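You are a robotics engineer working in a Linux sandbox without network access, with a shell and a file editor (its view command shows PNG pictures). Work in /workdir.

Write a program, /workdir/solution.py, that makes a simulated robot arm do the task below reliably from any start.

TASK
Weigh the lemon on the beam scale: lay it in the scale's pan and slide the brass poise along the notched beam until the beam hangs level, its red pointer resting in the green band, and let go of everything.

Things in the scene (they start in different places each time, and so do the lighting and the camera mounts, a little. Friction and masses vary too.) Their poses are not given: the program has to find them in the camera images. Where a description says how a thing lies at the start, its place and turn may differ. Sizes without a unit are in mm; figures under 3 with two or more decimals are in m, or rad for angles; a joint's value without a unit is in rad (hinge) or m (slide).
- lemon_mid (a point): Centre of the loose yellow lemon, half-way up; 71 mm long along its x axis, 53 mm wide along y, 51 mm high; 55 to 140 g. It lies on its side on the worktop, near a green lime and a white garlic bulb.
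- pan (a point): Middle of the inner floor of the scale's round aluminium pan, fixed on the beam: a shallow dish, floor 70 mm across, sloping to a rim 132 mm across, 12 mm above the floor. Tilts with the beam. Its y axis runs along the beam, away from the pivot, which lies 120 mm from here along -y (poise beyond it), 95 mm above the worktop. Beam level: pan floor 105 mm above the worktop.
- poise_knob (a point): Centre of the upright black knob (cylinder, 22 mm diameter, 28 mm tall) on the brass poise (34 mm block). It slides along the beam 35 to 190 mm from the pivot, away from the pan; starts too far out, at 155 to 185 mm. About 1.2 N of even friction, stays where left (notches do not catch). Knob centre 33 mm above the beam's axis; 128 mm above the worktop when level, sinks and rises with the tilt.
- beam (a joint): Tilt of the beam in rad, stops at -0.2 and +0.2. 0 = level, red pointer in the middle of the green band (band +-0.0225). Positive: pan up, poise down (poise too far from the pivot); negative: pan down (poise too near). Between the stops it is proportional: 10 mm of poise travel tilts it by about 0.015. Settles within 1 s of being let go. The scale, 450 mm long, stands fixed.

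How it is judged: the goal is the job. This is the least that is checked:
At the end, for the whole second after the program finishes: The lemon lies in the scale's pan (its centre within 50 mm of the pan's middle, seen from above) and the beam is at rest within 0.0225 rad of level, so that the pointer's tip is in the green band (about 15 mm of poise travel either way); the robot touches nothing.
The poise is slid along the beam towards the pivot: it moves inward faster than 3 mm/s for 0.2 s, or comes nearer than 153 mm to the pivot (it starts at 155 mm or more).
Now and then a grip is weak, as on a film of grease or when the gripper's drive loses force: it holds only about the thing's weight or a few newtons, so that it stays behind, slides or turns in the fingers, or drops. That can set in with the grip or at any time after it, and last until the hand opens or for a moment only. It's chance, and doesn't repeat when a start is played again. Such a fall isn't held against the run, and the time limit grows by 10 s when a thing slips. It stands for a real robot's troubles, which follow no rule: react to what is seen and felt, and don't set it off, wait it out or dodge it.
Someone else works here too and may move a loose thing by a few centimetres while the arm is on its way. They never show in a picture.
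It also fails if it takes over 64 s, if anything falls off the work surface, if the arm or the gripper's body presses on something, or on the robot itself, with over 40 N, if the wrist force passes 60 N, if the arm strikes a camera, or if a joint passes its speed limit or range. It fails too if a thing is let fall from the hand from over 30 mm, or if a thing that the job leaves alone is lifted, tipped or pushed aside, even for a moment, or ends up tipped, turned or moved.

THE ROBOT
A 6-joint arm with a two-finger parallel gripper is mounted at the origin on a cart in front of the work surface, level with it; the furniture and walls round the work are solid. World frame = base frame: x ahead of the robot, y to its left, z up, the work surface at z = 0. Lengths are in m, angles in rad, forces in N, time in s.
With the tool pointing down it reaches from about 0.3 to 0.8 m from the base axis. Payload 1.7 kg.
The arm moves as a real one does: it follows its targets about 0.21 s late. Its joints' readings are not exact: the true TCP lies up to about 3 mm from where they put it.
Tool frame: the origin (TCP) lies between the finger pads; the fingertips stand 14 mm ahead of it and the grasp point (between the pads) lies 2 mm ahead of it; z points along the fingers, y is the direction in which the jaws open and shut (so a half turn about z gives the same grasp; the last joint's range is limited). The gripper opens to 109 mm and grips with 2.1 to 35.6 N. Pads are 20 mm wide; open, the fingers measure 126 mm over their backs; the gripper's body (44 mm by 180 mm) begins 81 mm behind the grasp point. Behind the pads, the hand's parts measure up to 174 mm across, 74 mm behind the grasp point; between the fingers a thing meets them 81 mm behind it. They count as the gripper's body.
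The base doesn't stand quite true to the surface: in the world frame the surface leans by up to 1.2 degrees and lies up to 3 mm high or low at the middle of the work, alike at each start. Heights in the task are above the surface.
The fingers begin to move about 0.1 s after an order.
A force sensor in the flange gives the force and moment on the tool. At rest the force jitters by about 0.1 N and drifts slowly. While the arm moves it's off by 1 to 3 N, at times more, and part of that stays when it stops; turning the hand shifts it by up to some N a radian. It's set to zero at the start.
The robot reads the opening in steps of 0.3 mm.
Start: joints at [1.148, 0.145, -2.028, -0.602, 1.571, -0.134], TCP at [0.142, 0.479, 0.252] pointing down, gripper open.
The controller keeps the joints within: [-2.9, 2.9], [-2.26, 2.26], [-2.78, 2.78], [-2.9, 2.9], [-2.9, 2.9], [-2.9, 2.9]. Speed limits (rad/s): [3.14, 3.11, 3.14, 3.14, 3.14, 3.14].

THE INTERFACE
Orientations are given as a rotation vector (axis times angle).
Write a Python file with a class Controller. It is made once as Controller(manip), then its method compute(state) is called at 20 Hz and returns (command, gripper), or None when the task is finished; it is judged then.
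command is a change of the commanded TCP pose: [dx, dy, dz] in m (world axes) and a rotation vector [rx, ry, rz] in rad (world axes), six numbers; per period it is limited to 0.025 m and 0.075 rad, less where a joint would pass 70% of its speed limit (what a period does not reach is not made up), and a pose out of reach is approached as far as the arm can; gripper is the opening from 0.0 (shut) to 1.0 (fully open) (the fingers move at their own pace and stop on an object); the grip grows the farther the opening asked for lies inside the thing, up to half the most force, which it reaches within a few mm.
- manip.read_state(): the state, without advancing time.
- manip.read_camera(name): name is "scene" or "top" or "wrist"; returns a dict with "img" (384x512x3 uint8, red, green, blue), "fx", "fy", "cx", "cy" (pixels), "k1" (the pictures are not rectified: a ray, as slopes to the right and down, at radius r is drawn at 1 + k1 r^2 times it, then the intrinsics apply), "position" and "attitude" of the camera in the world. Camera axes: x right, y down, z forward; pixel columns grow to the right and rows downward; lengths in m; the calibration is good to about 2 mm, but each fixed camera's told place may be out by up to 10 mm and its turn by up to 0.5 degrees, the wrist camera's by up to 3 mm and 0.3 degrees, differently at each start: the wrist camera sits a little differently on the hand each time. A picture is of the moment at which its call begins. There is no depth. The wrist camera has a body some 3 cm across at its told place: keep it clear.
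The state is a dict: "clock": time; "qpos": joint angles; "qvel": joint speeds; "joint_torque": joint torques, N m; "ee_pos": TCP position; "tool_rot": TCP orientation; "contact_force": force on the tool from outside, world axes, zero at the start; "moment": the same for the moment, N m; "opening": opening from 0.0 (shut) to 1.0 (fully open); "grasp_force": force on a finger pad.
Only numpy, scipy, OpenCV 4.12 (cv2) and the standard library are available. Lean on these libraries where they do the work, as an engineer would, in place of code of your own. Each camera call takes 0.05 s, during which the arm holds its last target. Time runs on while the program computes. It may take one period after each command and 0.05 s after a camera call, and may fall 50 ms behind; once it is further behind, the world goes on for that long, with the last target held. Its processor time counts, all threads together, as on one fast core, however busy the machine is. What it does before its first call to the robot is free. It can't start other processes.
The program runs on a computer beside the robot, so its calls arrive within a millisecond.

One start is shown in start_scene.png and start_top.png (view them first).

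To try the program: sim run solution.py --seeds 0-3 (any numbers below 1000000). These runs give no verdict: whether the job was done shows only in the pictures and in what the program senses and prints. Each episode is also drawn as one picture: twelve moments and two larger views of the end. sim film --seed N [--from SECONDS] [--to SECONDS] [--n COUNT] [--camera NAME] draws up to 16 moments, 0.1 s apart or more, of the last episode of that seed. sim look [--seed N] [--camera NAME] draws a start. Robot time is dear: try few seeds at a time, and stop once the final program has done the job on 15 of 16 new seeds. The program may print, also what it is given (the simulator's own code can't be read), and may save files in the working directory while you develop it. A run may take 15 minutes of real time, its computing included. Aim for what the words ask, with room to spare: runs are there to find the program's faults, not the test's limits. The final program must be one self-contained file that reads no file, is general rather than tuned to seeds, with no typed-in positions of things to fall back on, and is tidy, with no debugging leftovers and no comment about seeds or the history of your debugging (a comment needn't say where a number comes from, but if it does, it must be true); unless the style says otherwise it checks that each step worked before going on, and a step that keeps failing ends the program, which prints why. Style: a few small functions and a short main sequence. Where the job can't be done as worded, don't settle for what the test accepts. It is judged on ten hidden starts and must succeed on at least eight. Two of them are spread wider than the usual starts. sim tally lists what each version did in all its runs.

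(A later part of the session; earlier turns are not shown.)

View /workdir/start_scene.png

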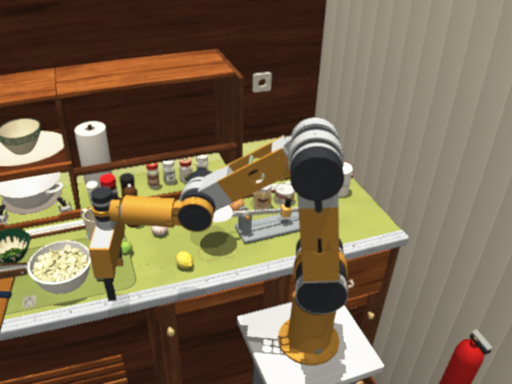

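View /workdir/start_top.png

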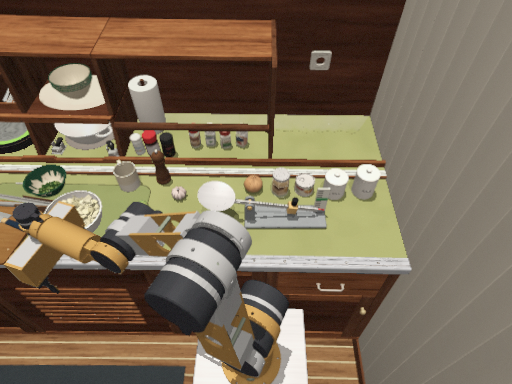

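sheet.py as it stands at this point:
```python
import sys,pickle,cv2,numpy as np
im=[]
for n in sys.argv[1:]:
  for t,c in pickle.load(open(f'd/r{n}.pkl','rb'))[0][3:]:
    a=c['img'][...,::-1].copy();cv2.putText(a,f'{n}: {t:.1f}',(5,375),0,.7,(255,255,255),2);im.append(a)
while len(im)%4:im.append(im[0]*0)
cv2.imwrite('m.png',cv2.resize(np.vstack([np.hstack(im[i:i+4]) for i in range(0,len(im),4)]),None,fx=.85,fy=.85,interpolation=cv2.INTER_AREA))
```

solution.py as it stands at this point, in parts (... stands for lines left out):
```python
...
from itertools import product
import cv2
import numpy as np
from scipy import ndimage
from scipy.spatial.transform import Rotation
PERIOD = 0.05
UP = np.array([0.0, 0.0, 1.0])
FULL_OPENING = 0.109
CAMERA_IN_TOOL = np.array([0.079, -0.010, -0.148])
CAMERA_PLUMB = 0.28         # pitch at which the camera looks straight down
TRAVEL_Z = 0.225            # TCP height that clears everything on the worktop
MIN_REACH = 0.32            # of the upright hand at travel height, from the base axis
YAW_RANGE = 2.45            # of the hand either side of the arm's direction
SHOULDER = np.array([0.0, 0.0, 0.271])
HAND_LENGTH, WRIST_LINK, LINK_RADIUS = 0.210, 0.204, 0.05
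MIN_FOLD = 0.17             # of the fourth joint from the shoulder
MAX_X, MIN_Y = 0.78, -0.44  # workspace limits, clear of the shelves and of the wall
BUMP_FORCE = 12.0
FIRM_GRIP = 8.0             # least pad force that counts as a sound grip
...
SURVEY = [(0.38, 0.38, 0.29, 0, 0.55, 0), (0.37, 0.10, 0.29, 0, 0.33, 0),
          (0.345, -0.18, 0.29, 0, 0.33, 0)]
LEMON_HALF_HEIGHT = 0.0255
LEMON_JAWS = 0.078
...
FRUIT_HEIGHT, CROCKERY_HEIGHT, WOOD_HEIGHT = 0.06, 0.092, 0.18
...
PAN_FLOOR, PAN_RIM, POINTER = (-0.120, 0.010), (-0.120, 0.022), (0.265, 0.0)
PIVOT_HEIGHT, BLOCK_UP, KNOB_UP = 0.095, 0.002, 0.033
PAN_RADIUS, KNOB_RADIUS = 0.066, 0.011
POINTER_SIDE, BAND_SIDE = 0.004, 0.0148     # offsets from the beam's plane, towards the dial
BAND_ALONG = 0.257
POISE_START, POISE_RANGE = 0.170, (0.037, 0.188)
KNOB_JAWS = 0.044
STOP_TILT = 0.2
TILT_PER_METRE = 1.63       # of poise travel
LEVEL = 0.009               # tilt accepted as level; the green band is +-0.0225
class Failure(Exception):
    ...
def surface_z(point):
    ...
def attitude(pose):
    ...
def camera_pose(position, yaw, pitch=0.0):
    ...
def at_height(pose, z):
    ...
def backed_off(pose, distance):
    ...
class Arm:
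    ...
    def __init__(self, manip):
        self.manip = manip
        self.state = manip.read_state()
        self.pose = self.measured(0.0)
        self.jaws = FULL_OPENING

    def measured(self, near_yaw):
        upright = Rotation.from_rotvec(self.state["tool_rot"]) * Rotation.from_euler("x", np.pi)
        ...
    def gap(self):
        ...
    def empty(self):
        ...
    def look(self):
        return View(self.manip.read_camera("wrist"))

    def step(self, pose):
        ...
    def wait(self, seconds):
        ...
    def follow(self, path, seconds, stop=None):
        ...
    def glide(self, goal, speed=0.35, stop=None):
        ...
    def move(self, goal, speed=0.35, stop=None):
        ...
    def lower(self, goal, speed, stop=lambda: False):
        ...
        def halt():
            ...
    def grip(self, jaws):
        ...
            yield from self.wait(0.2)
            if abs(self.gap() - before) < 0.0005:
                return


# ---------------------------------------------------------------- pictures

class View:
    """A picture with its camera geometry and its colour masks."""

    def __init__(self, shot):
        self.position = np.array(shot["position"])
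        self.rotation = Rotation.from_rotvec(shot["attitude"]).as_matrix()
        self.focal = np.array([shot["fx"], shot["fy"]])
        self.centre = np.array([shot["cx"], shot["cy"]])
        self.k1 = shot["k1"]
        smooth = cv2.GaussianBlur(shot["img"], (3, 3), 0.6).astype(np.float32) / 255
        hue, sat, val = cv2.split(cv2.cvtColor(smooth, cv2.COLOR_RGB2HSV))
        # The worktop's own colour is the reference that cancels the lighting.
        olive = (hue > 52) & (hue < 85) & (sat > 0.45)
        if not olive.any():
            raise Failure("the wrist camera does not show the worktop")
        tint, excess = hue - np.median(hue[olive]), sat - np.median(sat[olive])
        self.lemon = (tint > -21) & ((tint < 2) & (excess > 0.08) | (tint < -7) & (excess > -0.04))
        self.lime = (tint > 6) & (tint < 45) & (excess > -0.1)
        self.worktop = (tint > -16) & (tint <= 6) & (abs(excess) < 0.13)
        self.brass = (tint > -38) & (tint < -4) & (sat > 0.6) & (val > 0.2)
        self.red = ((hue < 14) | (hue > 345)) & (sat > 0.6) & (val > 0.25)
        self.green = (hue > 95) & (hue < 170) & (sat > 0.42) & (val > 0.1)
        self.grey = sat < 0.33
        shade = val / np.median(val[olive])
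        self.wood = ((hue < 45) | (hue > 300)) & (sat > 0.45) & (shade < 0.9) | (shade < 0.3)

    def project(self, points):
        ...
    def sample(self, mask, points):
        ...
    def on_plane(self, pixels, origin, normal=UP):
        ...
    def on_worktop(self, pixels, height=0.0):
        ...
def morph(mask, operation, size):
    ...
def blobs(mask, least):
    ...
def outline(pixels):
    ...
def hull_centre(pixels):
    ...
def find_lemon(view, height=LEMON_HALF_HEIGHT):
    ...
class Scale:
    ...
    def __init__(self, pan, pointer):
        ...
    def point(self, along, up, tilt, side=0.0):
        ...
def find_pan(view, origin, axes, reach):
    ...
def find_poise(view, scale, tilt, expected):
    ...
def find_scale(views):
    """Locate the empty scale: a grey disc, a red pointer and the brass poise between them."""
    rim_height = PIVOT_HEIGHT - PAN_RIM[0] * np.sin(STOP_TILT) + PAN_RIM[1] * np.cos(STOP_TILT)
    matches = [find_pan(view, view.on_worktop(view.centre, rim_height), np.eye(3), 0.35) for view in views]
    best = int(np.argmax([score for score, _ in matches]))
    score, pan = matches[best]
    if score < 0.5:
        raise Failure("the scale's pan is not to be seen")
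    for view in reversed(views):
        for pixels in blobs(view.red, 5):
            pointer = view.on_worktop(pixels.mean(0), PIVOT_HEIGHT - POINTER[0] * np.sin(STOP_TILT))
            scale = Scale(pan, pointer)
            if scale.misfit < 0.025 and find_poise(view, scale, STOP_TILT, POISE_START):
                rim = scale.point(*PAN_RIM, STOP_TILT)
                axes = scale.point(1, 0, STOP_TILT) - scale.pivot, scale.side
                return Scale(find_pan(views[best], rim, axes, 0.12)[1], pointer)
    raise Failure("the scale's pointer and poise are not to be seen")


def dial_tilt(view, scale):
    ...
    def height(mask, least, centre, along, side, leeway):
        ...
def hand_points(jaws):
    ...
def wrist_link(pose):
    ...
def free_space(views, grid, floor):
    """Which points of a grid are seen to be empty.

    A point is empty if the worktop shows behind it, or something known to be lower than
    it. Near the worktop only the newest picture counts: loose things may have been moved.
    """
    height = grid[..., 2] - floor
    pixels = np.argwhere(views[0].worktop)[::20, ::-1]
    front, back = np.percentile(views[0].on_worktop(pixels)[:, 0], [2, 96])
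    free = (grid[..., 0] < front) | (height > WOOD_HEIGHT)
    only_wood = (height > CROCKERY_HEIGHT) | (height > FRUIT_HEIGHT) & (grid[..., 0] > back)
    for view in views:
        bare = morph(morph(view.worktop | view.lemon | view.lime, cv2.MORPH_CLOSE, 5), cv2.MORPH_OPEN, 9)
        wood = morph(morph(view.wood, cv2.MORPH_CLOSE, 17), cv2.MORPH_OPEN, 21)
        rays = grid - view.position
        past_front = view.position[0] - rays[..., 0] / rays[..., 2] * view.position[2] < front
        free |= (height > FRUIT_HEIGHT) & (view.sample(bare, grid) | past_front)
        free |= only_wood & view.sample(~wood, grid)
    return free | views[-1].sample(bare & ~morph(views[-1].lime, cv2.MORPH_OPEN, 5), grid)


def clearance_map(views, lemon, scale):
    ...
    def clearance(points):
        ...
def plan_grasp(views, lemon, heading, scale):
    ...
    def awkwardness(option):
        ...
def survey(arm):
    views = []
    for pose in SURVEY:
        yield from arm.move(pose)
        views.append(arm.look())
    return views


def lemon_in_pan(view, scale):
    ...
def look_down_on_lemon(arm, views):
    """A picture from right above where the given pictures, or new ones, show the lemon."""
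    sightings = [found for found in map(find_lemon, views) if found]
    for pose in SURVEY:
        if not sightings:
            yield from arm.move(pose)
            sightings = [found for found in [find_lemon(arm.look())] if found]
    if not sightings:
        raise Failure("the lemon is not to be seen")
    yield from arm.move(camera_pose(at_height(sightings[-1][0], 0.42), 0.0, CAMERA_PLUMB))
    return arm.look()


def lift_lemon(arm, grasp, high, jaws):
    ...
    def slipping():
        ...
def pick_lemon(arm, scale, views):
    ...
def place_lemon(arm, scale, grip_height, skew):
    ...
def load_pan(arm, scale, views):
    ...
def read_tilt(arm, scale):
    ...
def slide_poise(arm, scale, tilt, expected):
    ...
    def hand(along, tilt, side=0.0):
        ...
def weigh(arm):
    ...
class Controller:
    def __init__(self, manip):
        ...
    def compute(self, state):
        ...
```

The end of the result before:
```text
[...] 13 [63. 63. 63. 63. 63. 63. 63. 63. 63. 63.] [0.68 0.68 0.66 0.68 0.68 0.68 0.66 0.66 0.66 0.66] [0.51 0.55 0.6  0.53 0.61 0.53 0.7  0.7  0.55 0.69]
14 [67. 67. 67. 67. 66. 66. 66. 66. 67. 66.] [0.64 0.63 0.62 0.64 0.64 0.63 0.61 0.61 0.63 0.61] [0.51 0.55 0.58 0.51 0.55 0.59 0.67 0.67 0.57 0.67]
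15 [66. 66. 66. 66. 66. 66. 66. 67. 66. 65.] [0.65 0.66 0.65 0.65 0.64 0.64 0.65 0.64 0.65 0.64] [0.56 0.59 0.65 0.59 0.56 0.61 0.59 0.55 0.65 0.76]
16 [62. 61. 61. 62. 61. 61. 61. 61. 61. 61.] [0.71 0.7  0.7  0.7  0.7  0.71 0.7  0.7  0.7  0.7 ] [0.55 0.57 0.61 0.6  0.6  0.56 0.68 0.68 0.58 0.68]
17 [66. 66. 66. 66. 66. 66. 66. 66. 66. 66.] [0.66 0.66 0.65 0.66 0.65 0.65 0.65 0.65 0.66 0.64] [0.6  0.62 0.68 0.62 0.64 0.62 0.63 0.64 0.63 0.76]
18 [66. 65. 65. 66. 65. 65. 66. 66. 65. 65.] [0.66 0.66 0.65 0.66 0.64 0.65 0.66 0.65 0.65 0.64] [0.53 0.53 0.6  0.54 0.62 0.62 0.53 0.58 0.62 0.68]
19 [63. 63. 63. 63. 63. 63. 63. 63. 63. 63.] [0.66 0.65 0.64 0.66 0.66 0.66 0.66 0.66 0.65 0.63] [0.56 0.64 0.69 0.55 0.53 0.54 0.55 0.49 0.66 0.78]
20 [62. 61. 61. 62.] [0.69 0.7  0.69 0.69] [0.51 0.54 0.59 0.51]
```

```bash
cd /workdir; python3 - <<'E'
s=open('solution.py').read()
s=s.replace('''class View:
    """A picture with its camera geometry and its colour masks."""

    def __init__(self, shot):''','''def to_hsv(shot):
    smooth = cv2.GaussianBlur(shot["img"], (3, 3), 0.6).astype(np.float32) / 255
    return cv2.cvtColor(smooth, cv2.COLOR_RGB2HSV)


def worktop_colour(shots):
    """Hue, saturation and value of the worktop: the reference that cancels the lighting."""
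    pixels = np.concatenate([to_hsv(shot).reshape(-1, 3) for shot in shots])
    olive = pixels[(pixels[:, 0] > 50) & (pixels[:, 0] < 85) & (pixels[:, 1] > 0.45)]
    if not len(olive):
        raise Failure("the wrist camera does not show the worktop")
    return np.median(olive, axis=0)


class View:
    """A picture with its camera geometry and its colour masks."""

    def __init__(self, shot, reference):''')
a=s.index("        smooth = cv2.GaussianBlur(shot[\"img\"], (3, 3), 0.6).astype(np.float32) / 255\n        hue");b=s.index("        self.brass =")
s=s[:a]+'''        hue, sat, val = cv2.split(to_hsv(shot))
        tint, excess, shade = hue - reference[0], sat - reference[1], val / reference[2]
        self.lemon = (tint > -21) & ((tint < 2) & (excess > 0.08) | (tint < -7) & (excess > -0.04))
        self.lime = (tint > 4) & (tint < 45) & ((excess > 0.05) | (tint > 15) & (excess > -0.15))
        self.worktop = (tint > -16) & (tint <= 15) & (excess > -0.17) & (excess < 0.13)    # and the mat
'''+s[b:]
s=s.replace("        shade = val / np.median(val[olive])\n","")
s=s.replace('''        return View(self.manip.read_camera("wrist"))''','''        return View(self.manip.read_camera("wrist"), self.reference)''')
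s=s.replace('''        self.jaws = FULL_OPENING

    def measured''','''        self.jaws = FULL_OPENING
        self.reference = None       # the worktop's colour, known after the survey

    def measured''')
s=s.replace('''    views = []
    for pose in SURVEY:
        yield from arm.move(pose)
        views.append(arm.look())
    return views
''','''    shots = []
    for pose in SURVEY:
        yield from arm.move(pose)
        shots.append(arm.manip.read_camera("wrist"))
    arm.reference = worktop_colour(shots)
    return [View(shot, arm.reference) for shot in shots]
''')
s=s.replace('''    return free | views[-1].sample(bare & ~morph(views[-1].lime, cv2.MORPH_OPEN, 5), grid)''','''    lime = morph(morph(views[-1].lime, cv2.MORPH_OPEN, 5), cv2.MORPH_CLOSE, 11)
    return free | views[-1].sample(bare & ~lime, grid)''')
open('solution.py','w').write(s)
E
cat > chk.py <<'E'
import pickle,sys
from solution import *
im=[]
for n in sys.argv[1:]:
  S=[c for t,c in pickle.load(open(f'd/r{n}.pkl','rb'))[0]];ref=worktop_colour(S[:3]);V=[View(c,ref) for c in S];sc=find_scale(V[:3]);l,h=find_lemon(V[3])
  print(n,end=' ');plan_grasp(V[:4],l,h,sc);print('    ',''.join('L' if find_lemon(v) else '.' for v in V),''.join('P' if lemon_in_pan(v,sc) else '.' for v in V))
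  v=V[3];a=S[3]['img'][...,::-1].copy()
  bare = morph(morph(v.worktop | v.lemon | v.lime, cv2.MORPH_CLOSE, 5), cv2.MORPH_OPEN, 9)&~morph(morph(v.lime, cv2.MORPH_OPEN, 5), cv2.MORPH_CLOSE, 11)
  a[~bare]=a[~bare]//2+np.uint8([120,0,120]);im.append(a[40:300,70:440])
while len(im)%5:im.append(im[0]*0)
cv2.imwrite('m.png',np.vstack([np.hstack(im[i:i+5]) for i in range(0,len(im),5)]))
E
python3 chk.py 0 4 $(seq 6 20)
```

View /workdir/m.png

```text
0 grasping the lemon with 21 mm of room for the hand
     LL.LLL......L.. .....P.........
4 grasping the lemon with 21 mm of room for the hand
     LL.LLLLLLLL.LLL..... ..........P.PPP.....
6 grasping the lemon with 14 mm of room for the hand
     LL.LLL..... .....P.....
7 grasping the lemon with 17 mm of room for the hand
     LLLLLL..... .....P.....
8 grasping the lemon with 17 mm of room for the hand
     LL.LLL..... .....P.....
9 grasping the lemon with 20 mm of room for the hand
     LLLLLL..... .....P.....
10 grasping the lemon with 23 mm of room for the hand
     LL.LLL..... .....P.....
11 grasping the lemon with 28 mm of room for the hand
     LLLLLL...... .....P......
12 grasping the lemon with 21 mm of room for the hand
     .L.LLL..... .....P.....
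13 grasping the lemon with 35 mm of room for the hand
     LL.LLL..... .....P.....
14 grasping the lemon with 21 mm of room for the hand
     LL.LLL..... .....P.....
15 grasping the lemon with 38 mm of room for the hand
     LL.LLLLLL..... ........P.....
16 grasping the lemon with 24 mm of room for the hand
     LL.LLL........ .....P........
17 grasping the lemon with 27 mm of room for the hand
     LL.LLLLLL..... ........P.....
18 grasping the lemon with 20 mm of room for the hand
     LL.LLLLLL..... ........P.....
19 grasping the lemon with 22 mm of room for the hand
     LL.LLLLLL..... ........P.....
20 grasping the lemon with 23 mm of room for the hand
     LL.L ....
```

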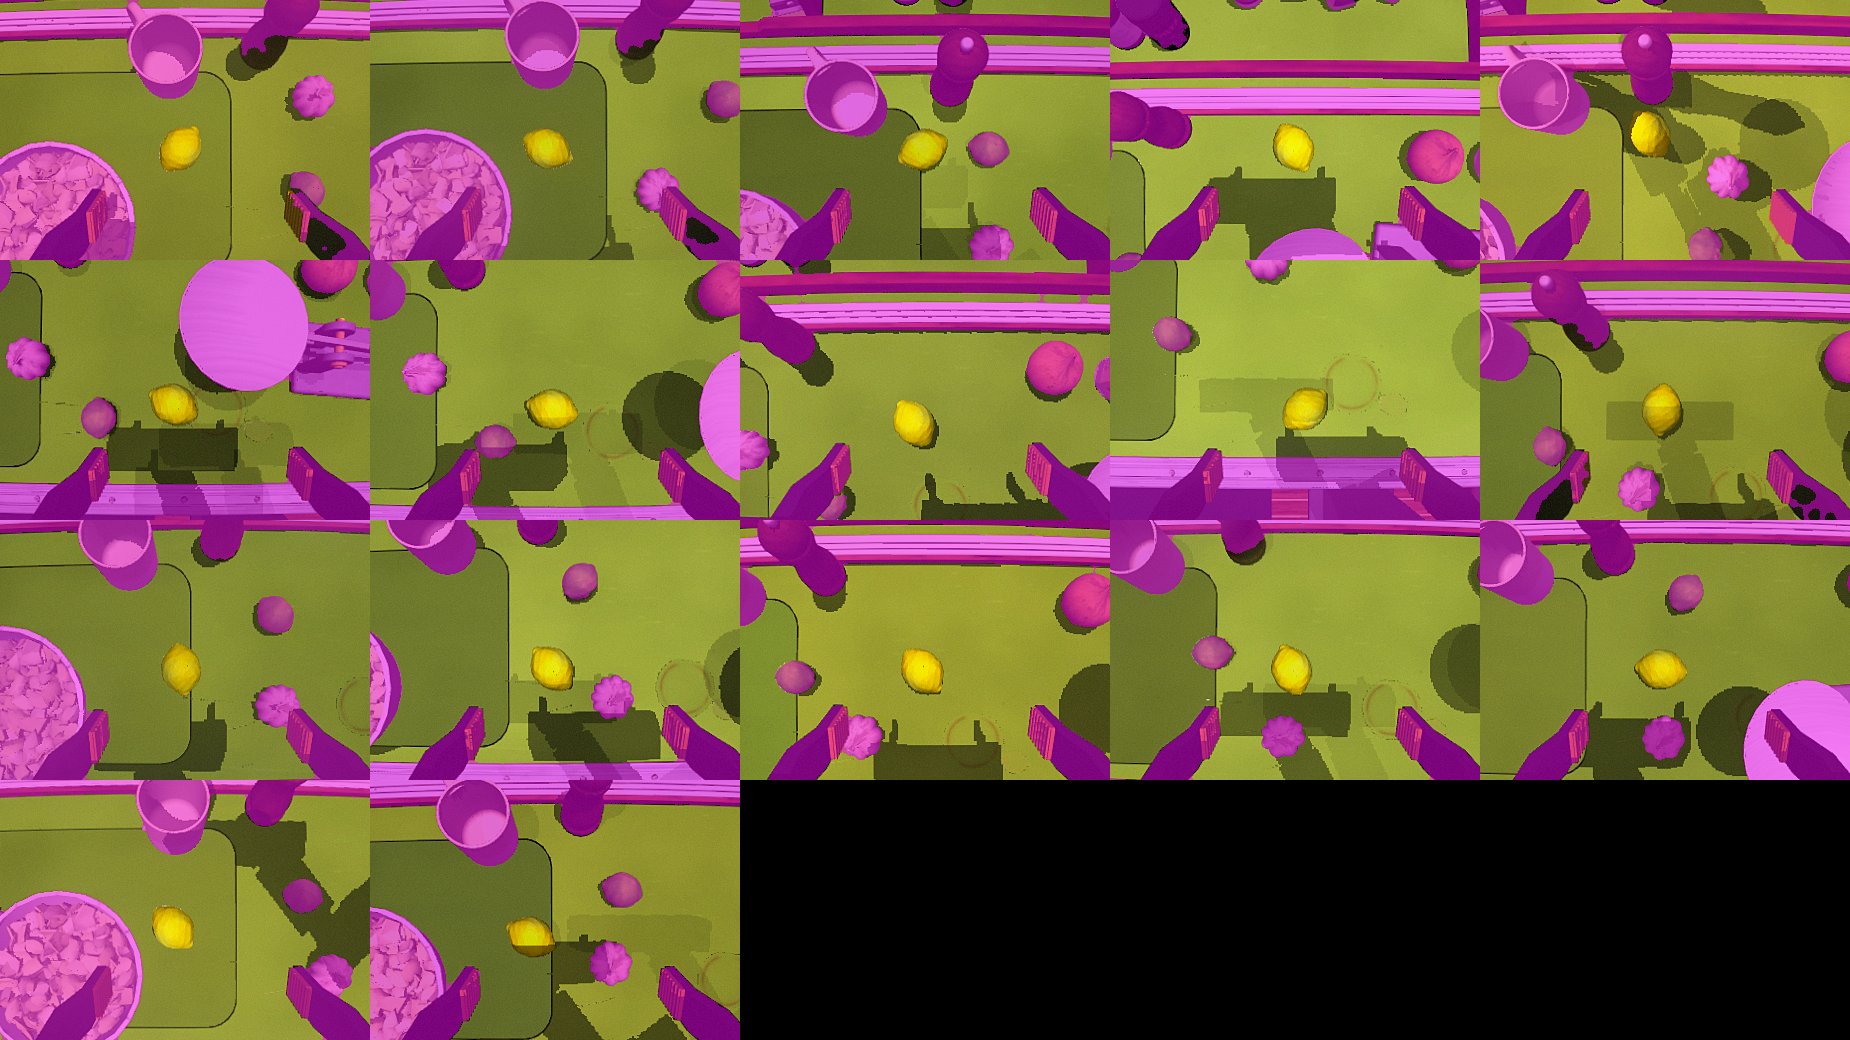

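```bash
cd /workdir; python3 - <<'E'
s=open('solution.py').read()
a=s.index("        self.lemon = ");b=s.index("        self.brass =")
s=s[:a]+'''        yellow = (tint > -21) & (shade > 0.3)
        self.lemon = yellow & ((tint < 2) & (excess > 0.08) | (tint < -7) & (excess > -0.04))
        self.lime = (tint > 4) & (tint < 45) & ((excess > 0.05) | (tint > 15) & (excess > -0.15))
        # The worktop includes its yellowish stains and the greener cutting board.
        olive = (tint <= 15) & ((tint > -7) | (tint > -16) & (shade > 0.42))
        self.worktop = olive & (excess > -0.17) & (excess < 0.13)
'''+s[b:]
s=s.replace('''    shots = []
    for pose in SURVEY:''','''    shots = []
    arm.jaws = SURVEY_JAWS
    for pose in SURVEY:''')
s=s.replace('''        if not sightings:
            yield from arm.move(pose)''','''        if not sightings:
            arm.jaws = SURVEY_JAWS
            yield from arm.move(pose)''')
s=s.replace('''not to be seen")
    yield from arm.move(camera_pose(at_height(sightings''','''not to be seen")
    arm.jaws = FULL_OPENING
    yield from arm.move(camera_pose(at_height(sightings''')
s=s.replace('''0.33, 0)]

LEMON''','''0.33, 0)]
SURVEY_JAWS = 0.01          # nearly shut, the fingers hide only what the next view shows

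LEMON''')
open('solution.py','w').write(s)
E
python3 chk.py 0 4 $(seq 6 20) | paste - -; cat solution.py hook.py > dev.py; sim run dev.py --seeds 1000;python3 - <<'E'
import pickle,cv2,numpy as np
S=pickle.load(open('/workdir/d/r21.pkl','rb'))[0];im=[c['img'][...,::-1] for t,c in S[:3]+S[-1:]]
cv2.imwrite('/workdir/m2.png',np.hstack(im))
E
```

View /workdir/m.png

View /workdir/m2.png

```text
0 grasping the lemon with 21 mm of room for the hand	     LL.LLL......L.. .....P.........
4 grasping the lemon with 21 mm of room for the hand	     LL.LLLLLLLL.LLL..... ..........P.PPP.....
6 grasping the lemon with 14 mm of room for the hand	     LL.LLL..... .....P.....
7 grasping the lemon with 17 mm of room for the hand	     LLLLLL..... .....P.....
8 grasping the lemon with 17 mm of room for the hand	     LL.LLL..... .....P.....
9 grasping the lemon with 20 mm of room for the hand	     LLLLLL..... .....P.....
10 grasping the lemon with 23 mm of room for the hand	     LL.LLL..... .....P.....
11 grasping the lemon with 28 mm of room for the hand	     LLLLLL...... .....P......
12 grasping the lemon with 21 mm of room for the hand	     .L.LLL..... .....P.....
13 grasping the lemon with 29 mm of room for the hand	     LL.LLL..... .....P.....
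14 grasping the lemon with 21 mm of room for the hand	     LL.LLL..... .....P.....
15 grasping the lemon with 38 mm of room for the hand	     LL.LLLLLL..... ........P.....
16 grasping the lemon with 24 mm of room for the hand	     LL.LLL........ .....P........
17 grasping the lemon with 27 mm of room for the hand	     LL.LLLLLL..... ........P.....
18 grasping the lemon with 20 mm of room for the hand	     LL.LLLLLL..... ........P.....
19 grasping the lemon with 22 mm of room for the hand	     LL.LLLLLL..... ........P.....
20 grasping the lemon with 23 mm of room for the hand	     LL.L ....
seed 1000: ran (30.15 s)
  peaks (forces smoothed over 0.04 s; joint_speed as a share of its limit): {'wrist_N': 3.26, 'joint_speed': 0.47}; upsets: ['lemon was moved 30 mm at 6.7 s']
  printed:
    grasping the lemon with 24 mm of room for the hand
    the beam's tilt is +0.0720 rad
    sliding the poise from 170 to 125 mm
    the beam's tilt is -0.0019 rad
    done: the lemon is in the pan and the beam is level
    log 21
seed 1000 drawn, picture: /workdir/pics/film_38_1000.png
1 run
```

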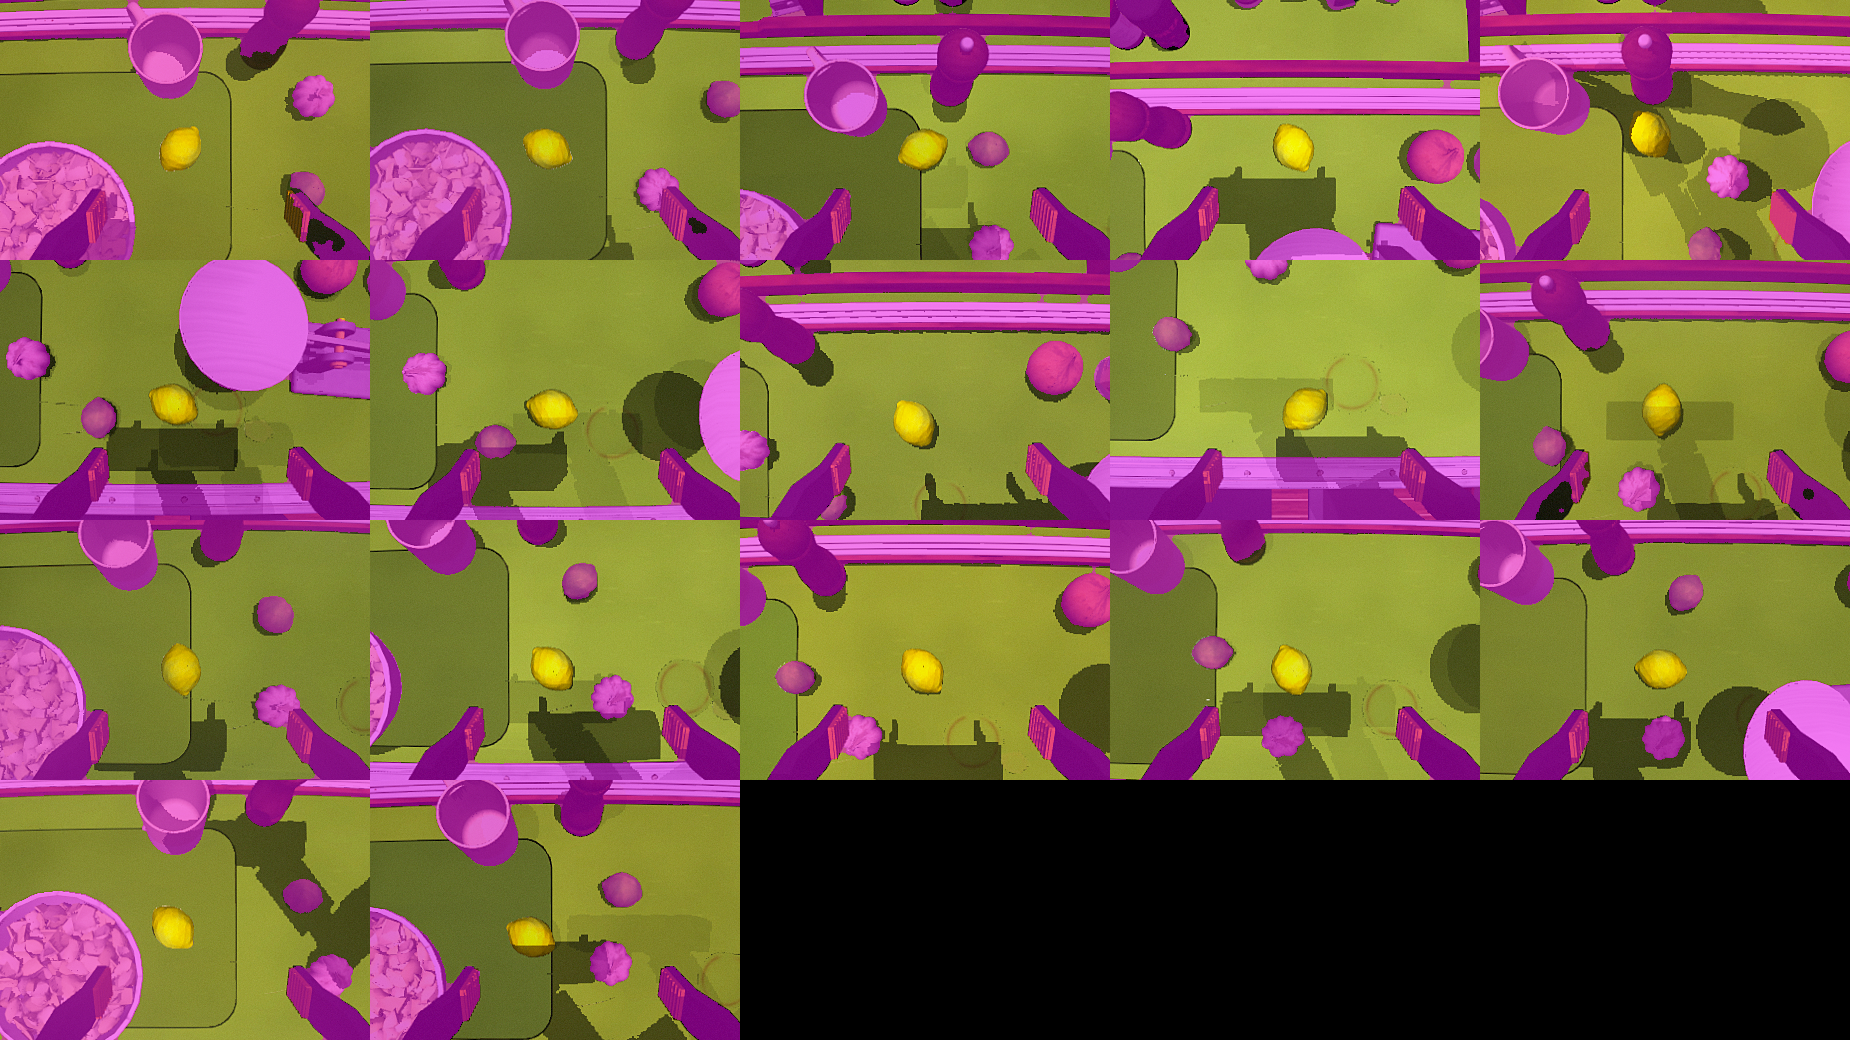

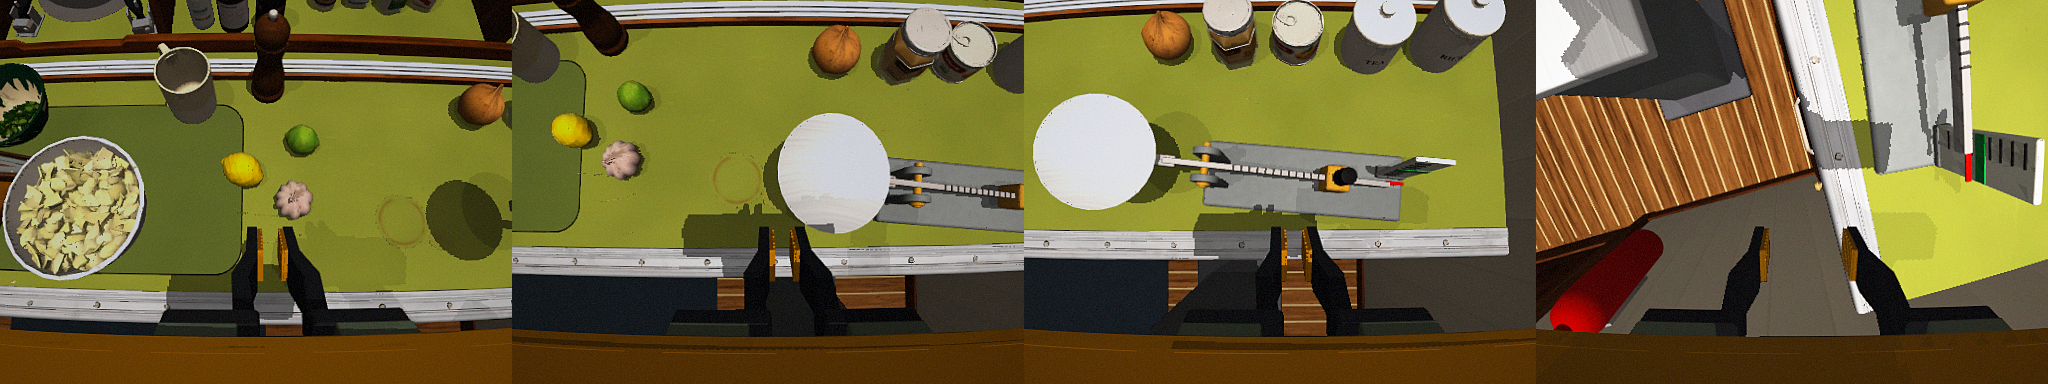

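```bash
cd /workdir; sed -i 's/yellow = (tint > -21) & (shade > 0.3)/yellow = (tint > -21) \& (shade > 0.42)/' solution.py; python3 chk.py 0 4 $(seq 6 21) | paste - - | awk '{print $1,$6,$(NF-1),$NF}' | paste - - -; sim run solution.py --seeds 2000-2007 | grep -v drawn
```

```text
0 21 LL.LLL......L.. .....P.........	4 21 LL.LLLLLLLL.LLL..... ..........P.PPP.....	6 14 LL.LLL..... .....P.....
7 17 LLLLLL..... .....P.....	8 16 LL.LLL..... .....P.....	9 15 LL.LLL..... .....P.....
10 24 LL.LLL..... .....P.....	11 28 LLLLLL...... .....P......	12 21 .L.LLL..... .....P.....
13 29 LL.LLL..... .....P.....	14 21 LL.LLL..... .....P.....	15 38 LL.LLLLLL..... ........P.....
16 24 LL.LLL........ .....P........	17 27 LL.LLLLLL..... ........P.....	18 20 LL.LLLLLL..... ........P.....
19 22 LL.LLLLLL..... ........P.....	20 23 LL.L ....	21 24 LL.LLL..... .....P.....
seed 2000: ran (44.55 s)
  peaks (forces smoothed over 0.04 s; joint_speed as a share of its limit): {'wrist_N': 2.48, 'joint_speed': 0.46}; upsets: ['lemon was moved 18 mm at 2.5 s']
  printed:
    grasping the lemon with 18 mm of room for the hand
    the grip on the lemon did not hold
    grasping the lemon with 19 mm of room for the hand
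    the beam's tilt is +0.0926 rad
    sliding the poise from 180 to 123 mm
    the beam's tilt is +0.0085 rad
    done: the lemon is in the pan and the beam is level
seed 2001: ran (29.45 s)
  peaks (forces smoothed over 0.04 s; joint_speed as a share of its limit): {'wrist_N': 4.39, 'joint_speed': 0.46}
  printed:
    grasping the lemon with 20 mm of room for the hand
    the beam's tilt is +0.0976 rad
    sliding the poise from 167 to 107 mm
    the beam's tilt is -0.0048 rad
    done: the lemon is in the pan and the beam is level
seed 2002: ran (29.91 s, 0.06 s of it while the program computed)
  peaks (forces smoothed over 0.04 s; joint_speed as a share of its limit): {'wrist_N': 3.93, 'joint_speed': 0.47}
  printed:
    grasping the lemon with 19 mm of room for the hand
    the beam's tilt is +0.1512 rad
    sliding the poise from 174 to 82 mm
    the beam's tilt is -0.0015 rad
    done: the lemon is in the pan and the beam is level
seed 2003: ran (29.6 s)
  peaks (forces smoothed over 0.04 s; joint_speed as a share of its limit): {'wrist_N': 2.17, 'joint_speed': 0.48}
  printed:
    grasping the lemon with 18 mm of room for the hand
    the beam's tilt is +0.0898 rad
    sliding the poise from 182 to 127 mm
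    the beam's tilt is -0.0070 rad
    done: the lemon is in the pan and the beam is level
seed 2004: ran (30.66 s, 0.26 s of it while the program computed)
  peaks (forces smoothed over 0.04 s; joint_speed as a share of its limit): {'wrist_N': 4.66, 'joint_speed': 0.48}; upsets: ['lemon was moved 35 mm at 6.5 s']
  printed:
    grasping the lemon with 18 mm of room for the hand
    the beam's tilt is +0.1080 rad
    sliding the poise from 170 to 103 mm
    the beam's tilt is -0.0048 rad
    done: the lemon is in the pan and the beam is level
seed 2005: ran (35.45 s, 0.05 s of it while the program computed)
  peaks (forces smoothed over 0.04 s; joint_speed as a share of its limit): {'wrist_N': 3.29, 'joint_speed': 0.46}; upsets: ['lemon was moved 27 mm at 8.9 s']
  printed:
    grasping the lemon with 20 mm of room for the hand
    the lemon has moved
    grasping the lemon with 22 mm of room for the hand
    the beam's tilt is +0.1162 rad
    sliding the poise from 154 to 84 mm
    the beam's tilt is +0.0033 rad
    done: the lemon is in the pan and the beam is level
seed 2006: ran (32.1 s)
  peaks (forces smoothed over 0.04 s; joint_speed as a share of its limit): {'wrist_N': 3.91, 'joint_speed': 0.47}; upsets: ['lemon was moved 24 mm at 6.7 s']
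  printed:
    grasping the lemon with 21 mm of room for the hand
    the beam's tilt is +0.1243 rad
    sliding the poise from 162 to 86 mm
    the beam's tilt is -0.0022 rad
    done: the lemon is in the pan and the beam is level
seed 2007: ran (31.35 s, 0.05 s of it while the program computed)
  peaks (forces smoothed over 0.04 s; joint_speed as a share of its limit): {'wrist_N': 2.11, 'joint_speed': 0.47}; upsets: ['lemon was moved 34 mm at 6.9 s']
  printed:
    grasping the lemon with 16 mm of room for the hand
    the beam's tilt is +0.1221 rad
    sliding the poise from 162 to 87 mm
    the beam's tilt is +0.0072 rad
    done: the lemon is in the pan and the beam is level
8 run
```

```bash
cd /workdir; sim film --seed 2000 --from 10.5 --to 25 --n 16 --camera wrist
```

```text
picture: /workdir/pics/part_1_2000.png
```

View /workdir/pics/part_1_2000.png

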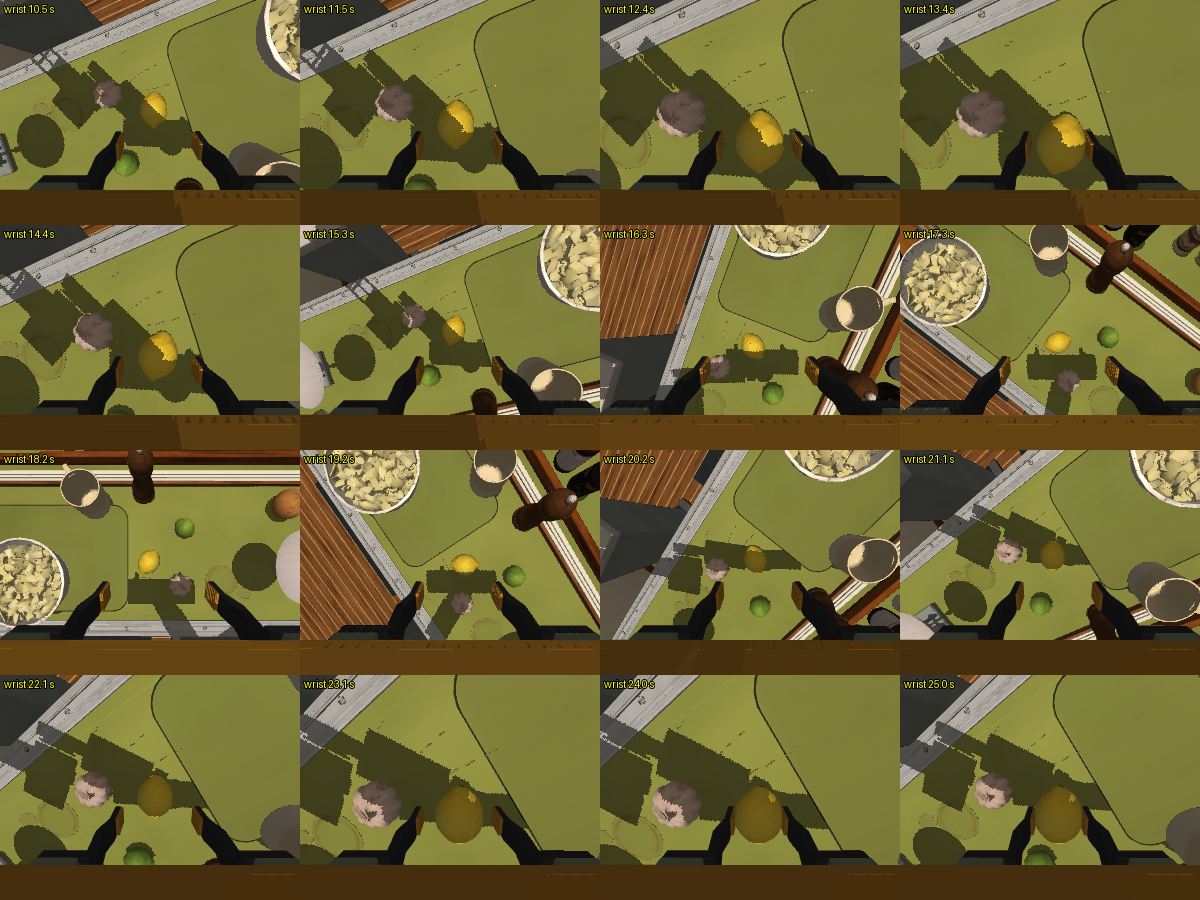

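```bash
cd /workdir; cat solution.py hook.py > dev.py; sim run dev.py --seeds 2000; python3 - <<'E'
import pickle
for n in (22,21,9):
  S,L=pickle.load(open(f'd/r{n}.pkl','rb'));k=[i for i,l in enumerate(L) if l[2]==0][0]
  print(n,[(round(l[0]['opening']*109,1),round(l[0]['grasp_force'],1)) for l in L[k-1:k+18]])
E
```

```text
seed 2000: ran (44.55 s, 0.05 s of it while the program computed)
  peaks (forces smoothed over 0.04 s; joint_speed as a share of its limit): {'wrist_N': 2.55, 'joint_speed': 0.47}; upsets: ['lemon was moved 18 mm at 2.5 s']
  printed:
    grasping the lemon with 18 mm of room for the hand
    the grip on the lemon did not hold
    grasping the lemon with 19 mm of room for the hand
    the beam's tilt is +0.0902 rad
    sliding the poise from 180 to 125 mm
    the beam's tilt is +0.0063 rad
    done: the lemon is in the pan and the beam is level
    log 22
seed 2000 drawn, picture: /workdir/pics/film_47_2000.png
1 run
22 [(78.0, 0.0), (78.0, 0.0), (78.0, 0.0), (74.5, 0.0), (68.2, 0.0), (60.9, 0.0), (53.3, 0.4), (49.9, 17.8), (49.9, 17.8), (49.9, 17.8), (49.9, 17.8), (49.2, 4.4), (49.2, 2.8), (49.2, 2.6), (49.2, 2.6), (49.2, 2.6), (49.2, 2.6), (49.2, 2.6), (49.2, 2.6)]
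21 [(78.0, 0.0), (78.0, 0.0), (78.0, 0.0), (74.5, 0.0), (68.2, 0.0), (60.9, 0.0), (53.3, 0.0), (49.9, 17.8), (49.9, 17.8), (49.9, 17.8), (49.9, 17.8), (49.9, 17.8), (49.9, 17.8), (49.9, 17.8), (49.9, 17.8), (49.9, 17.8), (49.9, 17.8), (49.9, 17.8), (49.9, 17.8)]
9 [(87.1, 0.0), (87.1, 0.0), (87.1, 0.0), (83.6, 0.0), (77.3, 0.0), (70.1, 0.0), (62.2, 0.0), (54.6, 0.7), (52.4, 17.7), (52.4, 17.7), (52.4, 17.7), (52.4, 17.7), (52.4, 17.7), (52.4, 17.7), (52.4, 17.7), (52.4, 17.7), (52.4, 17.7), (52.4, 17.7), (52.4, 17.7)]
```

```bash
cd /workdir; python3 - <<'E'
import pickle,numpy as np
np.set_printoptions(precision=4,suppress=True,linewidth=170)
S,L=pickle.load(open('d/r22.pkl','rb'));ks=[i for i,l in enumerate(L) if l[2]==0 and L[i-1][2]>0]
for k in ks:
  print(L[k][1])
  for l in L[k+3:k+24]:print(round(l[0]['clock'],2),l[2],round(l[0]['opening']*109,1),round(l[0]['grasp_force'],2),l[0]['contact_force'].round(1),l[0]['ee_pos'])
E
sim film --seed 2000 --from 12.6 --to 13.7 --n 12 --camera wrist
```

```text
[0.4905 0.3517 0.0366 2.7962 0.2    0.15  ]
12.55 0.0 68.2 0.0 [ 0.8 -0.3  0.2] [0.4909 0.3522 0.0378]
12.6 0.0 60.9 0.0 [0.4 0.1 0.4] [0.4909 0.3522 0.0377]
12.65 0.0 53.3 0.38 [ 1.  -0.4  0.1] [0.4908 0.3521 0.0377]
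12.7 0.0 49.9 17.8 [-0.1 -1.1  2.3] [0.4908 0.3521 0.0377]
12.75 0.0 49.9 17.8 [ 0.1 -1.4  2.1] [0.4908 0.3521 0.0377]
12.8 0.0 49.9 17.8 [ 0.1 -1.4  2.1] [0.4908 0.3521 0.0377]
12.85 0.0 49.9 17.8 [ 0.4 -1.1  2. ] [0.4908 0.3521 0.0377]
12.9 0.0 49.2 4.43 [ 1.4  0.2 -0.1] [0.4908 0.3522 0.0376]
12.95 0.0 49.2 2.79 [ 0.8  0.3 -0. ] [0.4908 0.3522 0.0375]
13.0 0.0 49.2 2.63 [0.6 0.4 0.2] [0.4907 0.3522 0.0374]
13.05 0.0 49.2 2.61 [1.  0.4 0.4] [0.4907 0.3522 0.0374]
13.1 0.0 49.2 2.61 [0.8 0.5 0.3] [0.4907 0.3522 0.0374]
13.15 0.0 49.2 2.61 [0.8 0.2 0.2] [0.4907 0.3522 0.0374]
13.2 0.0 49.2 2.61 [0.5 0.4 0.3] [0.4907 0.3522 0.0374]
13.25 0.0 49.2 2.61 [0.6 0.4 0.3] [0.4907 0.3522 0.0374]
13.3 0.078 49.2 2.61 [0.9 0.2 0.2] [0.4907 0.3522 0.0374]
13.35 0.078 49.2 2.61 [0.9 0.4 0.4] [0.4907 0.3522 0.0374]
13.4 0.078 52.7 0.0 [ 0.5 -0.4  0.3] [0.4907 0.3521 0.0374]
13.45 0.078 59.0 0.0 [ 0.3 -0.3  0.2] [0.4907 0.3521 0.0374]
13.5 0.078 66.3 0.0 [ 0.8 -0.2  0.1] [0.4907 0.3521 0.0374]
13.55 0.078 73.2 0.0 [ 0.6 -0.3  0.2] [0.4907 0.3521 0.0374]
[0.4925 0.3524 0.0366 2.564  0.     0.15  ]
23.3 0.0 68.2 0.0 [ 1.3 -0.4  0.3] [0.4929 0.3529 0.038 ]
23.35 0.0 60.9 0.0 [ 1.4 -0.3  0.2] [0.4928 0.3529 0.0379]
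23.4 0.0 53.3 0.05 [ 1.  -0.1 -0. ] [0.4928 0.3529 0.0378]
23.45 0.0 50.2 17.81 [ 0.2 -1.1  2.5] [0.4928 0.3528 0.0378]
23.5 0.0 50.2 17.8 [ 0.1 -1.   2.6] [0.4928 0.3528 0.0378]
23.55 0.0 50.2 17.8 [-0.1 -0.9  2.7] [0.4928 0.3528 0.0378]
23.6 0.0 50.2 17.8 [ 0.2 -1.1  2.6] [0.4929 0.3528 0.0378]
23.65 0.0 50.2 17.8 [-0.  -1.1  2.3] [0.4928 0.3528 0.0378]
23.7 0.0 50.2 17.8 [ 0.2 -1.1  2.6] [0.4928 0.3528 0.0378]
23.75 0.0 50.2 17.8 [-0.  -1.1  2.6] [0.4928 0.3528 0.0378]
23.8 0.0 50.2 17.8 [ 0.2 -1.4  2.4] [0.4929 0.3528 0.0378]
23.85 0.0 50.2 17.8 [-0.2 -1.   2.7] [0.4928 0.3528 0.0378]
23.9 0.0 50.2 17.8 [-0.  -1.3  2.7] [0.4928 0.3528 0.0378]
23.95 0.0 50.2 17.8 [ 0.2 -1.1  2.6] [0.4928 0.3528 0.0378]
24.0 0.0 50.2 17.8 [ 0.2 -1.3  2.5] [0.4928 0.3528 0.0378]
24.05 0.0 50.2 17.8 [ 0.1 -1.   2.6] [0.4928 0.3528 0.0378]
24.1 0.0 50.2 17.8 [ 1.5 -0.  -0.3] [0.4925 0.3526 0.0378]
24.15 0.0 50.2 17.8 [ 1.3 -0.3 -1.3] [0.4915 0.352  0.0383]
24.2 0.0 50.2 17.8 [-0.1 -0.2 -0.8] [0.4909 0.3517 0.0401]
24.25 0.0 50.2 17.8 [ 0.7  0.  -0.4] [0.4912 0.3519 0.0433]
24.3 0.0 50.2 17.8 [ 0.8 -0.4 -0.5] [0.4923 0.3525 0.0472]
picture: /workdir/pics/part_2_2000.png
```

```bash
cd /workdir; sim run solution.py --seeds 2008-2015 | grep -v drawn; sim tally | tail -30; ls pics | grep film | grep _20[01][0-9]
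```

```text
seed 2008: ran (29.55 s)
  peaks (forces smoothed over 0.04 s; joint_speed as a share of its limit): {'wrist_N': 1.91, 'joint_speed': 0.48}
  printed:
    grasping the lemon with 28 mm of room for the hand
    the beam's tilt is +0.0673 rad
    sliding the poise from 162 to 121 mm
    the beam's tilt is +0.0007 rad
    done: the lemon is in the pan and the beam is level
seed 2009: ran (29.55 s, 0.05 s of it while the program computed)
  peaks (forces smoothed over 0.04 s; joint_speed as a share of its limit): {'wrist_N': 1.94, 'joint_speed': 0.48}; upsets: ['lemon was moved 31 mm at 6.7 s']
  printed:
    grasping the lemon with 22 mm of room for the hand
    the beam's tilt is +0.1012 rad
    sliding the poise from 164 to 102 mm
    the beam's tilt is +0.0018 rad
    done: the lemon is in the pan and the beam is level
seed 2010: ran (32.2 s)
  peaks (forces smoothed over 0.04 s; joint_speed as a share of its limit): {'wrist_N': 1.83, 'joint_speed': 0.47}
  printed:
    grasping the lemon with 19 mm of room for the hand
    the beam's tilt is +0.1486 rad
    sliding the poise from 182 to 91 mm
    the beam's tilt is +0.0016 rad
    done: the lemon is in the pan and the beam is level
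seed 2011: ran (34.55 s)
  peaks (forces smoothed over 0.04 s; joint_speed as a share of its limit): {'wrist_N': 4.99, 'joint_speed': 0.47}; upsets: ['lemon was moved 30 mm at 8.3 s']
  printed:
    grasping the lemon with 37 mm of room for the hand
    the lemon has moved
    grasping the lemon with 36 mm of room for the hand
    the beam's tilt is +0.1418 rad
    sliding the poise from 173 to 86 mm
    the beam's tilt is +0.0024 rad
    done: the lemon is in the pan and the beam is level
seed 2012: ran (30.65 s)
  peaks (forces smoothed over 0.04 s; joint_speed as a share of its limit): {'wrist_N': 3.23, 'joint_speed': 0.46}
  printed:
    grasping the lemon with 29 mm of room for the hand
    the beam's tilt is +0.1376 rad
    sliding the poise from 178 to 93 mm
    the beam's tilt is +0.0004 rad
    done: the lemon is in the pan and the beam is level
seed 2013: ran (30.4 s)
  peaks (forces smoothed over 0.04 s; joint_speed as a share of its limit): {'wrist_N': 3.81, 'joint_speed': 0.45}; upsets: ['lemon was moved 24 mm at 6.3 s']
  printed:
    grasping the lemon with 57 mm of room for the hand
    the beam's tilt is +0.1622 rad
    sliding the poise from 178 to 79 mm
    the beam's tilt is +0.0016 rad
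    done: the lemon is in the pan and the beam is level
seed 2014: ran (29.61 s, 0.06 s of it while the program computed)
  peaks (forces smoothed over 0.04 s; joint_speed as a share of its limit): {'wrist_N': 2.05, 'joint_speed': 0.46}; upsets: ['lemon was moved 28 mm at 6.7 s']
  printed:
    grasping the lemon with 37 mm of room for the hand
    the beam's tilt is +0.0902 rad
    sliding the poise from 177 to 121 mm
    the beam's tilt is -0.0018 rad
    done: the lemon is in the pan and the beam is level
seed 2015: ran (31.28 s, 0.13 s of it while the program computed)
  peaks (forces smoothed over 0.04 s; joint_speed as a share of its limit): {'wrist_N': 2.05, 'joint_speed': 0.46}; upsets: ['lemon was moved 31 mm at 6.8 s']
  printed:
    grasping the lemon with 20 mm of room for the hand
    the beam's tilt is +0.0879 rad
    sliding the poise from 160 to 106 mm
    the beam's tilt is -0.0030 rad
    done: the lemon is in the pan and the beam is level
8 run
versions 1-4: 9 runs
version 5, dev.py: 5 runs, on seeds 6-7,9,12,23; peak wrist force 3 N, highest fall 0 mm, largest shift of a thing to be left alone 0 mm
version 6, dev.py: 4 runs, on seeds 6-7,12,23; peak wrist force 5 N, highest fall 0 mm, largest shift of a thing to be left alone 0 mm
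version 7, dev.py: 6 runs, on seeds 100-105; peak wrist force 9 N, highest fall 0 mm, largest shift of a thing to be left alone 0 mm
version 8, dev2.py: 1 runs, on seeds 17; peak wrist force 4 N, highest fall 0 mm, largest shift of a thing to be left alone 0 mm
version 9, dev3.py: 1 runs, on seeds 201; peak wrist force 2 N, highest fall 0 mm, largest shift of a thing to be left alone 0 mm
version 10, dev3.py: 1 runs, on seeds 202; peak wrist force 5 N, highest fall 136 mm, largest shift of a thing to be left alone 0 mm
version 11, dev3.py: 1 runs, on seeds 203; peak wrist force 2 N, highest fall 0 mm, largest shift of a thing to be left alone 0 mm
version 12, solution.py: 8 runs, on seeds 1000-1007; peak wrist force 6 N, highest fall 0 mm, largest shift of a thing to be left alone 0 mm
version 13, dev.py: 1 runs, on seeds 1000; peak wrist force 1 N, highest fall 0 mm, largest shift of a thing to be left alone 0 mm
version 14, dev.py: 1 runs, on seeds 1000; peak wrist force 3 N, highest fall 0 mm, largest shift of a thing to be left alone 0 mm
version 15, solution.py as it stands: 16 runs, on seeds 2000-2015; peak wrist force 5 N, highest fall 0 mm, largest shift of a thing to be left alone 0 mm
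version 16, dev.py: 1 runs, on seeds 2000; peak wrist force 2 N, highest fall 0 mm, largest shift of a thing to be left alone 0 mm
film_46_2000.png
film_46_2001.png
film_46_2002.png
film_46_2003.png
film_46_2004.png
film_46_2005.png
film_46_2006.png
film_46_2007.png
film_47_2000.png
film_55_2008.png
film_55_2009.png
film_55_2010.png
film_55_2011.png
film_55_2012.png
film_55_2013.png
film_55_2014.png
film_55_2015.png
```

```bash
cd /workdir; python3 - <<'E'
import cv2,numpy as np
im=[]
for s in range(2000,2016):
  a=cv2.imread(f'pics/film_{46 if s<2008 else 55}_{s}.png')
  x=np.hstack([cv2.resize(a[505:605,1000:1150],None,fx=2,fy=2,interpolation=cv2.INTER_CUBIC),a[770:970,420:600]]);cv2.putText(x,str(s),(3,18),0,.6,(0,255,255),2);im.append(x)
cv2.imwrite('m.png',np.vstack([np.hstack(im[i:i+4]) for i in range(0,16,4)]))
E
grep -n -i "seed\|debug\|open(" solution.py; wc -l solution.py
```

View /workdir/m.png

```text
631 solution.py
```

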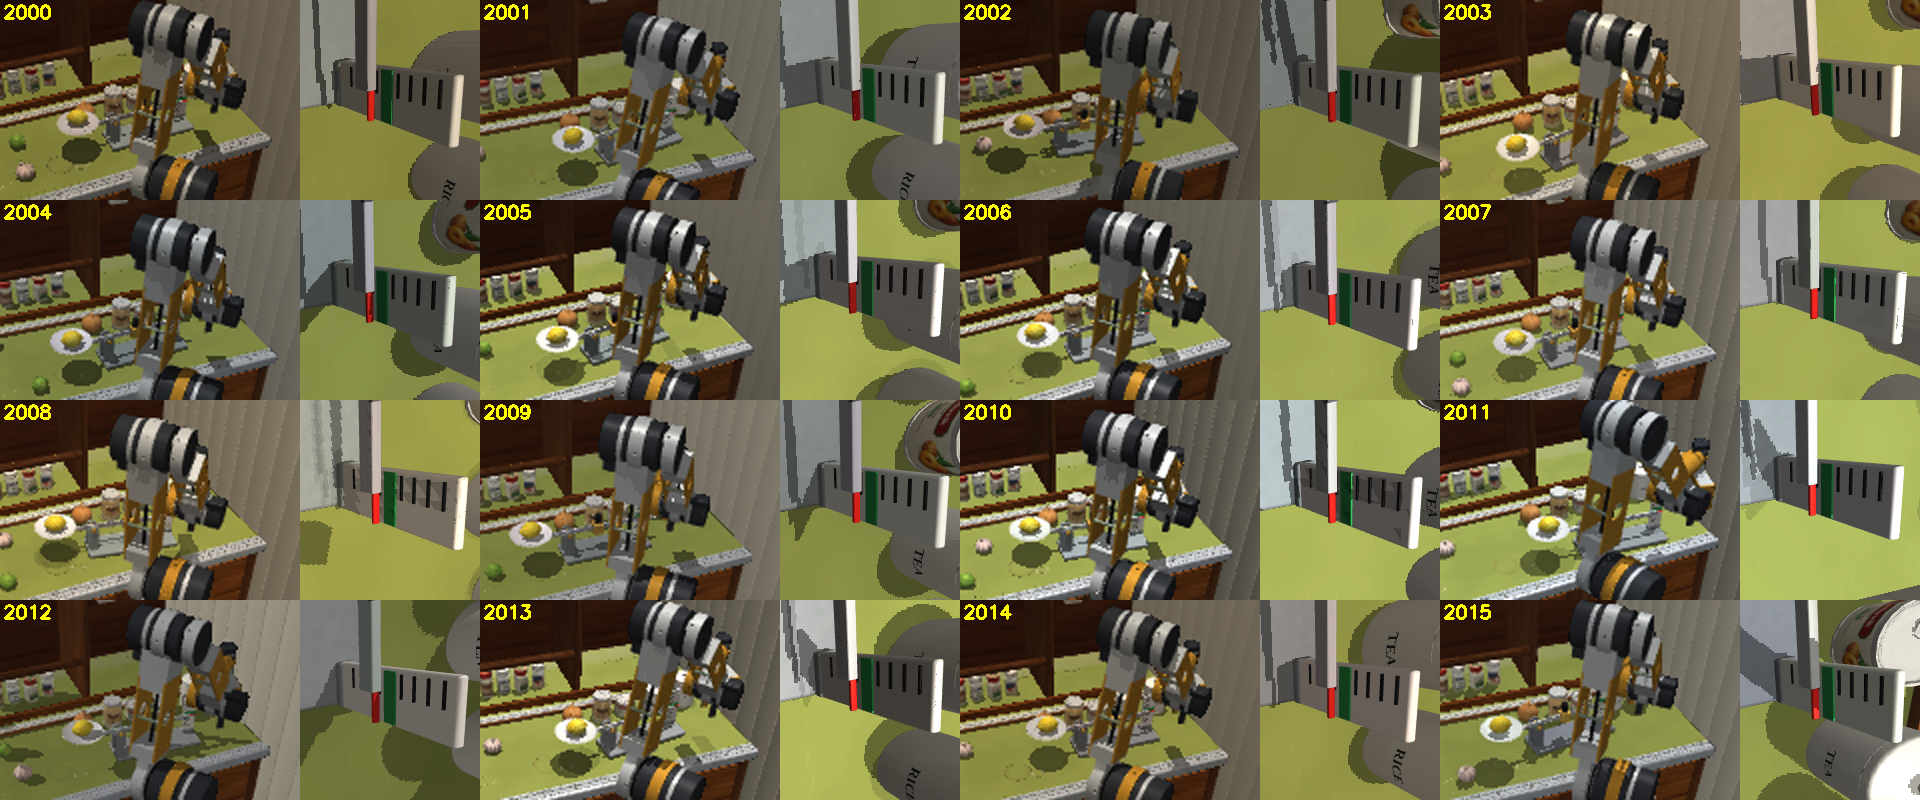

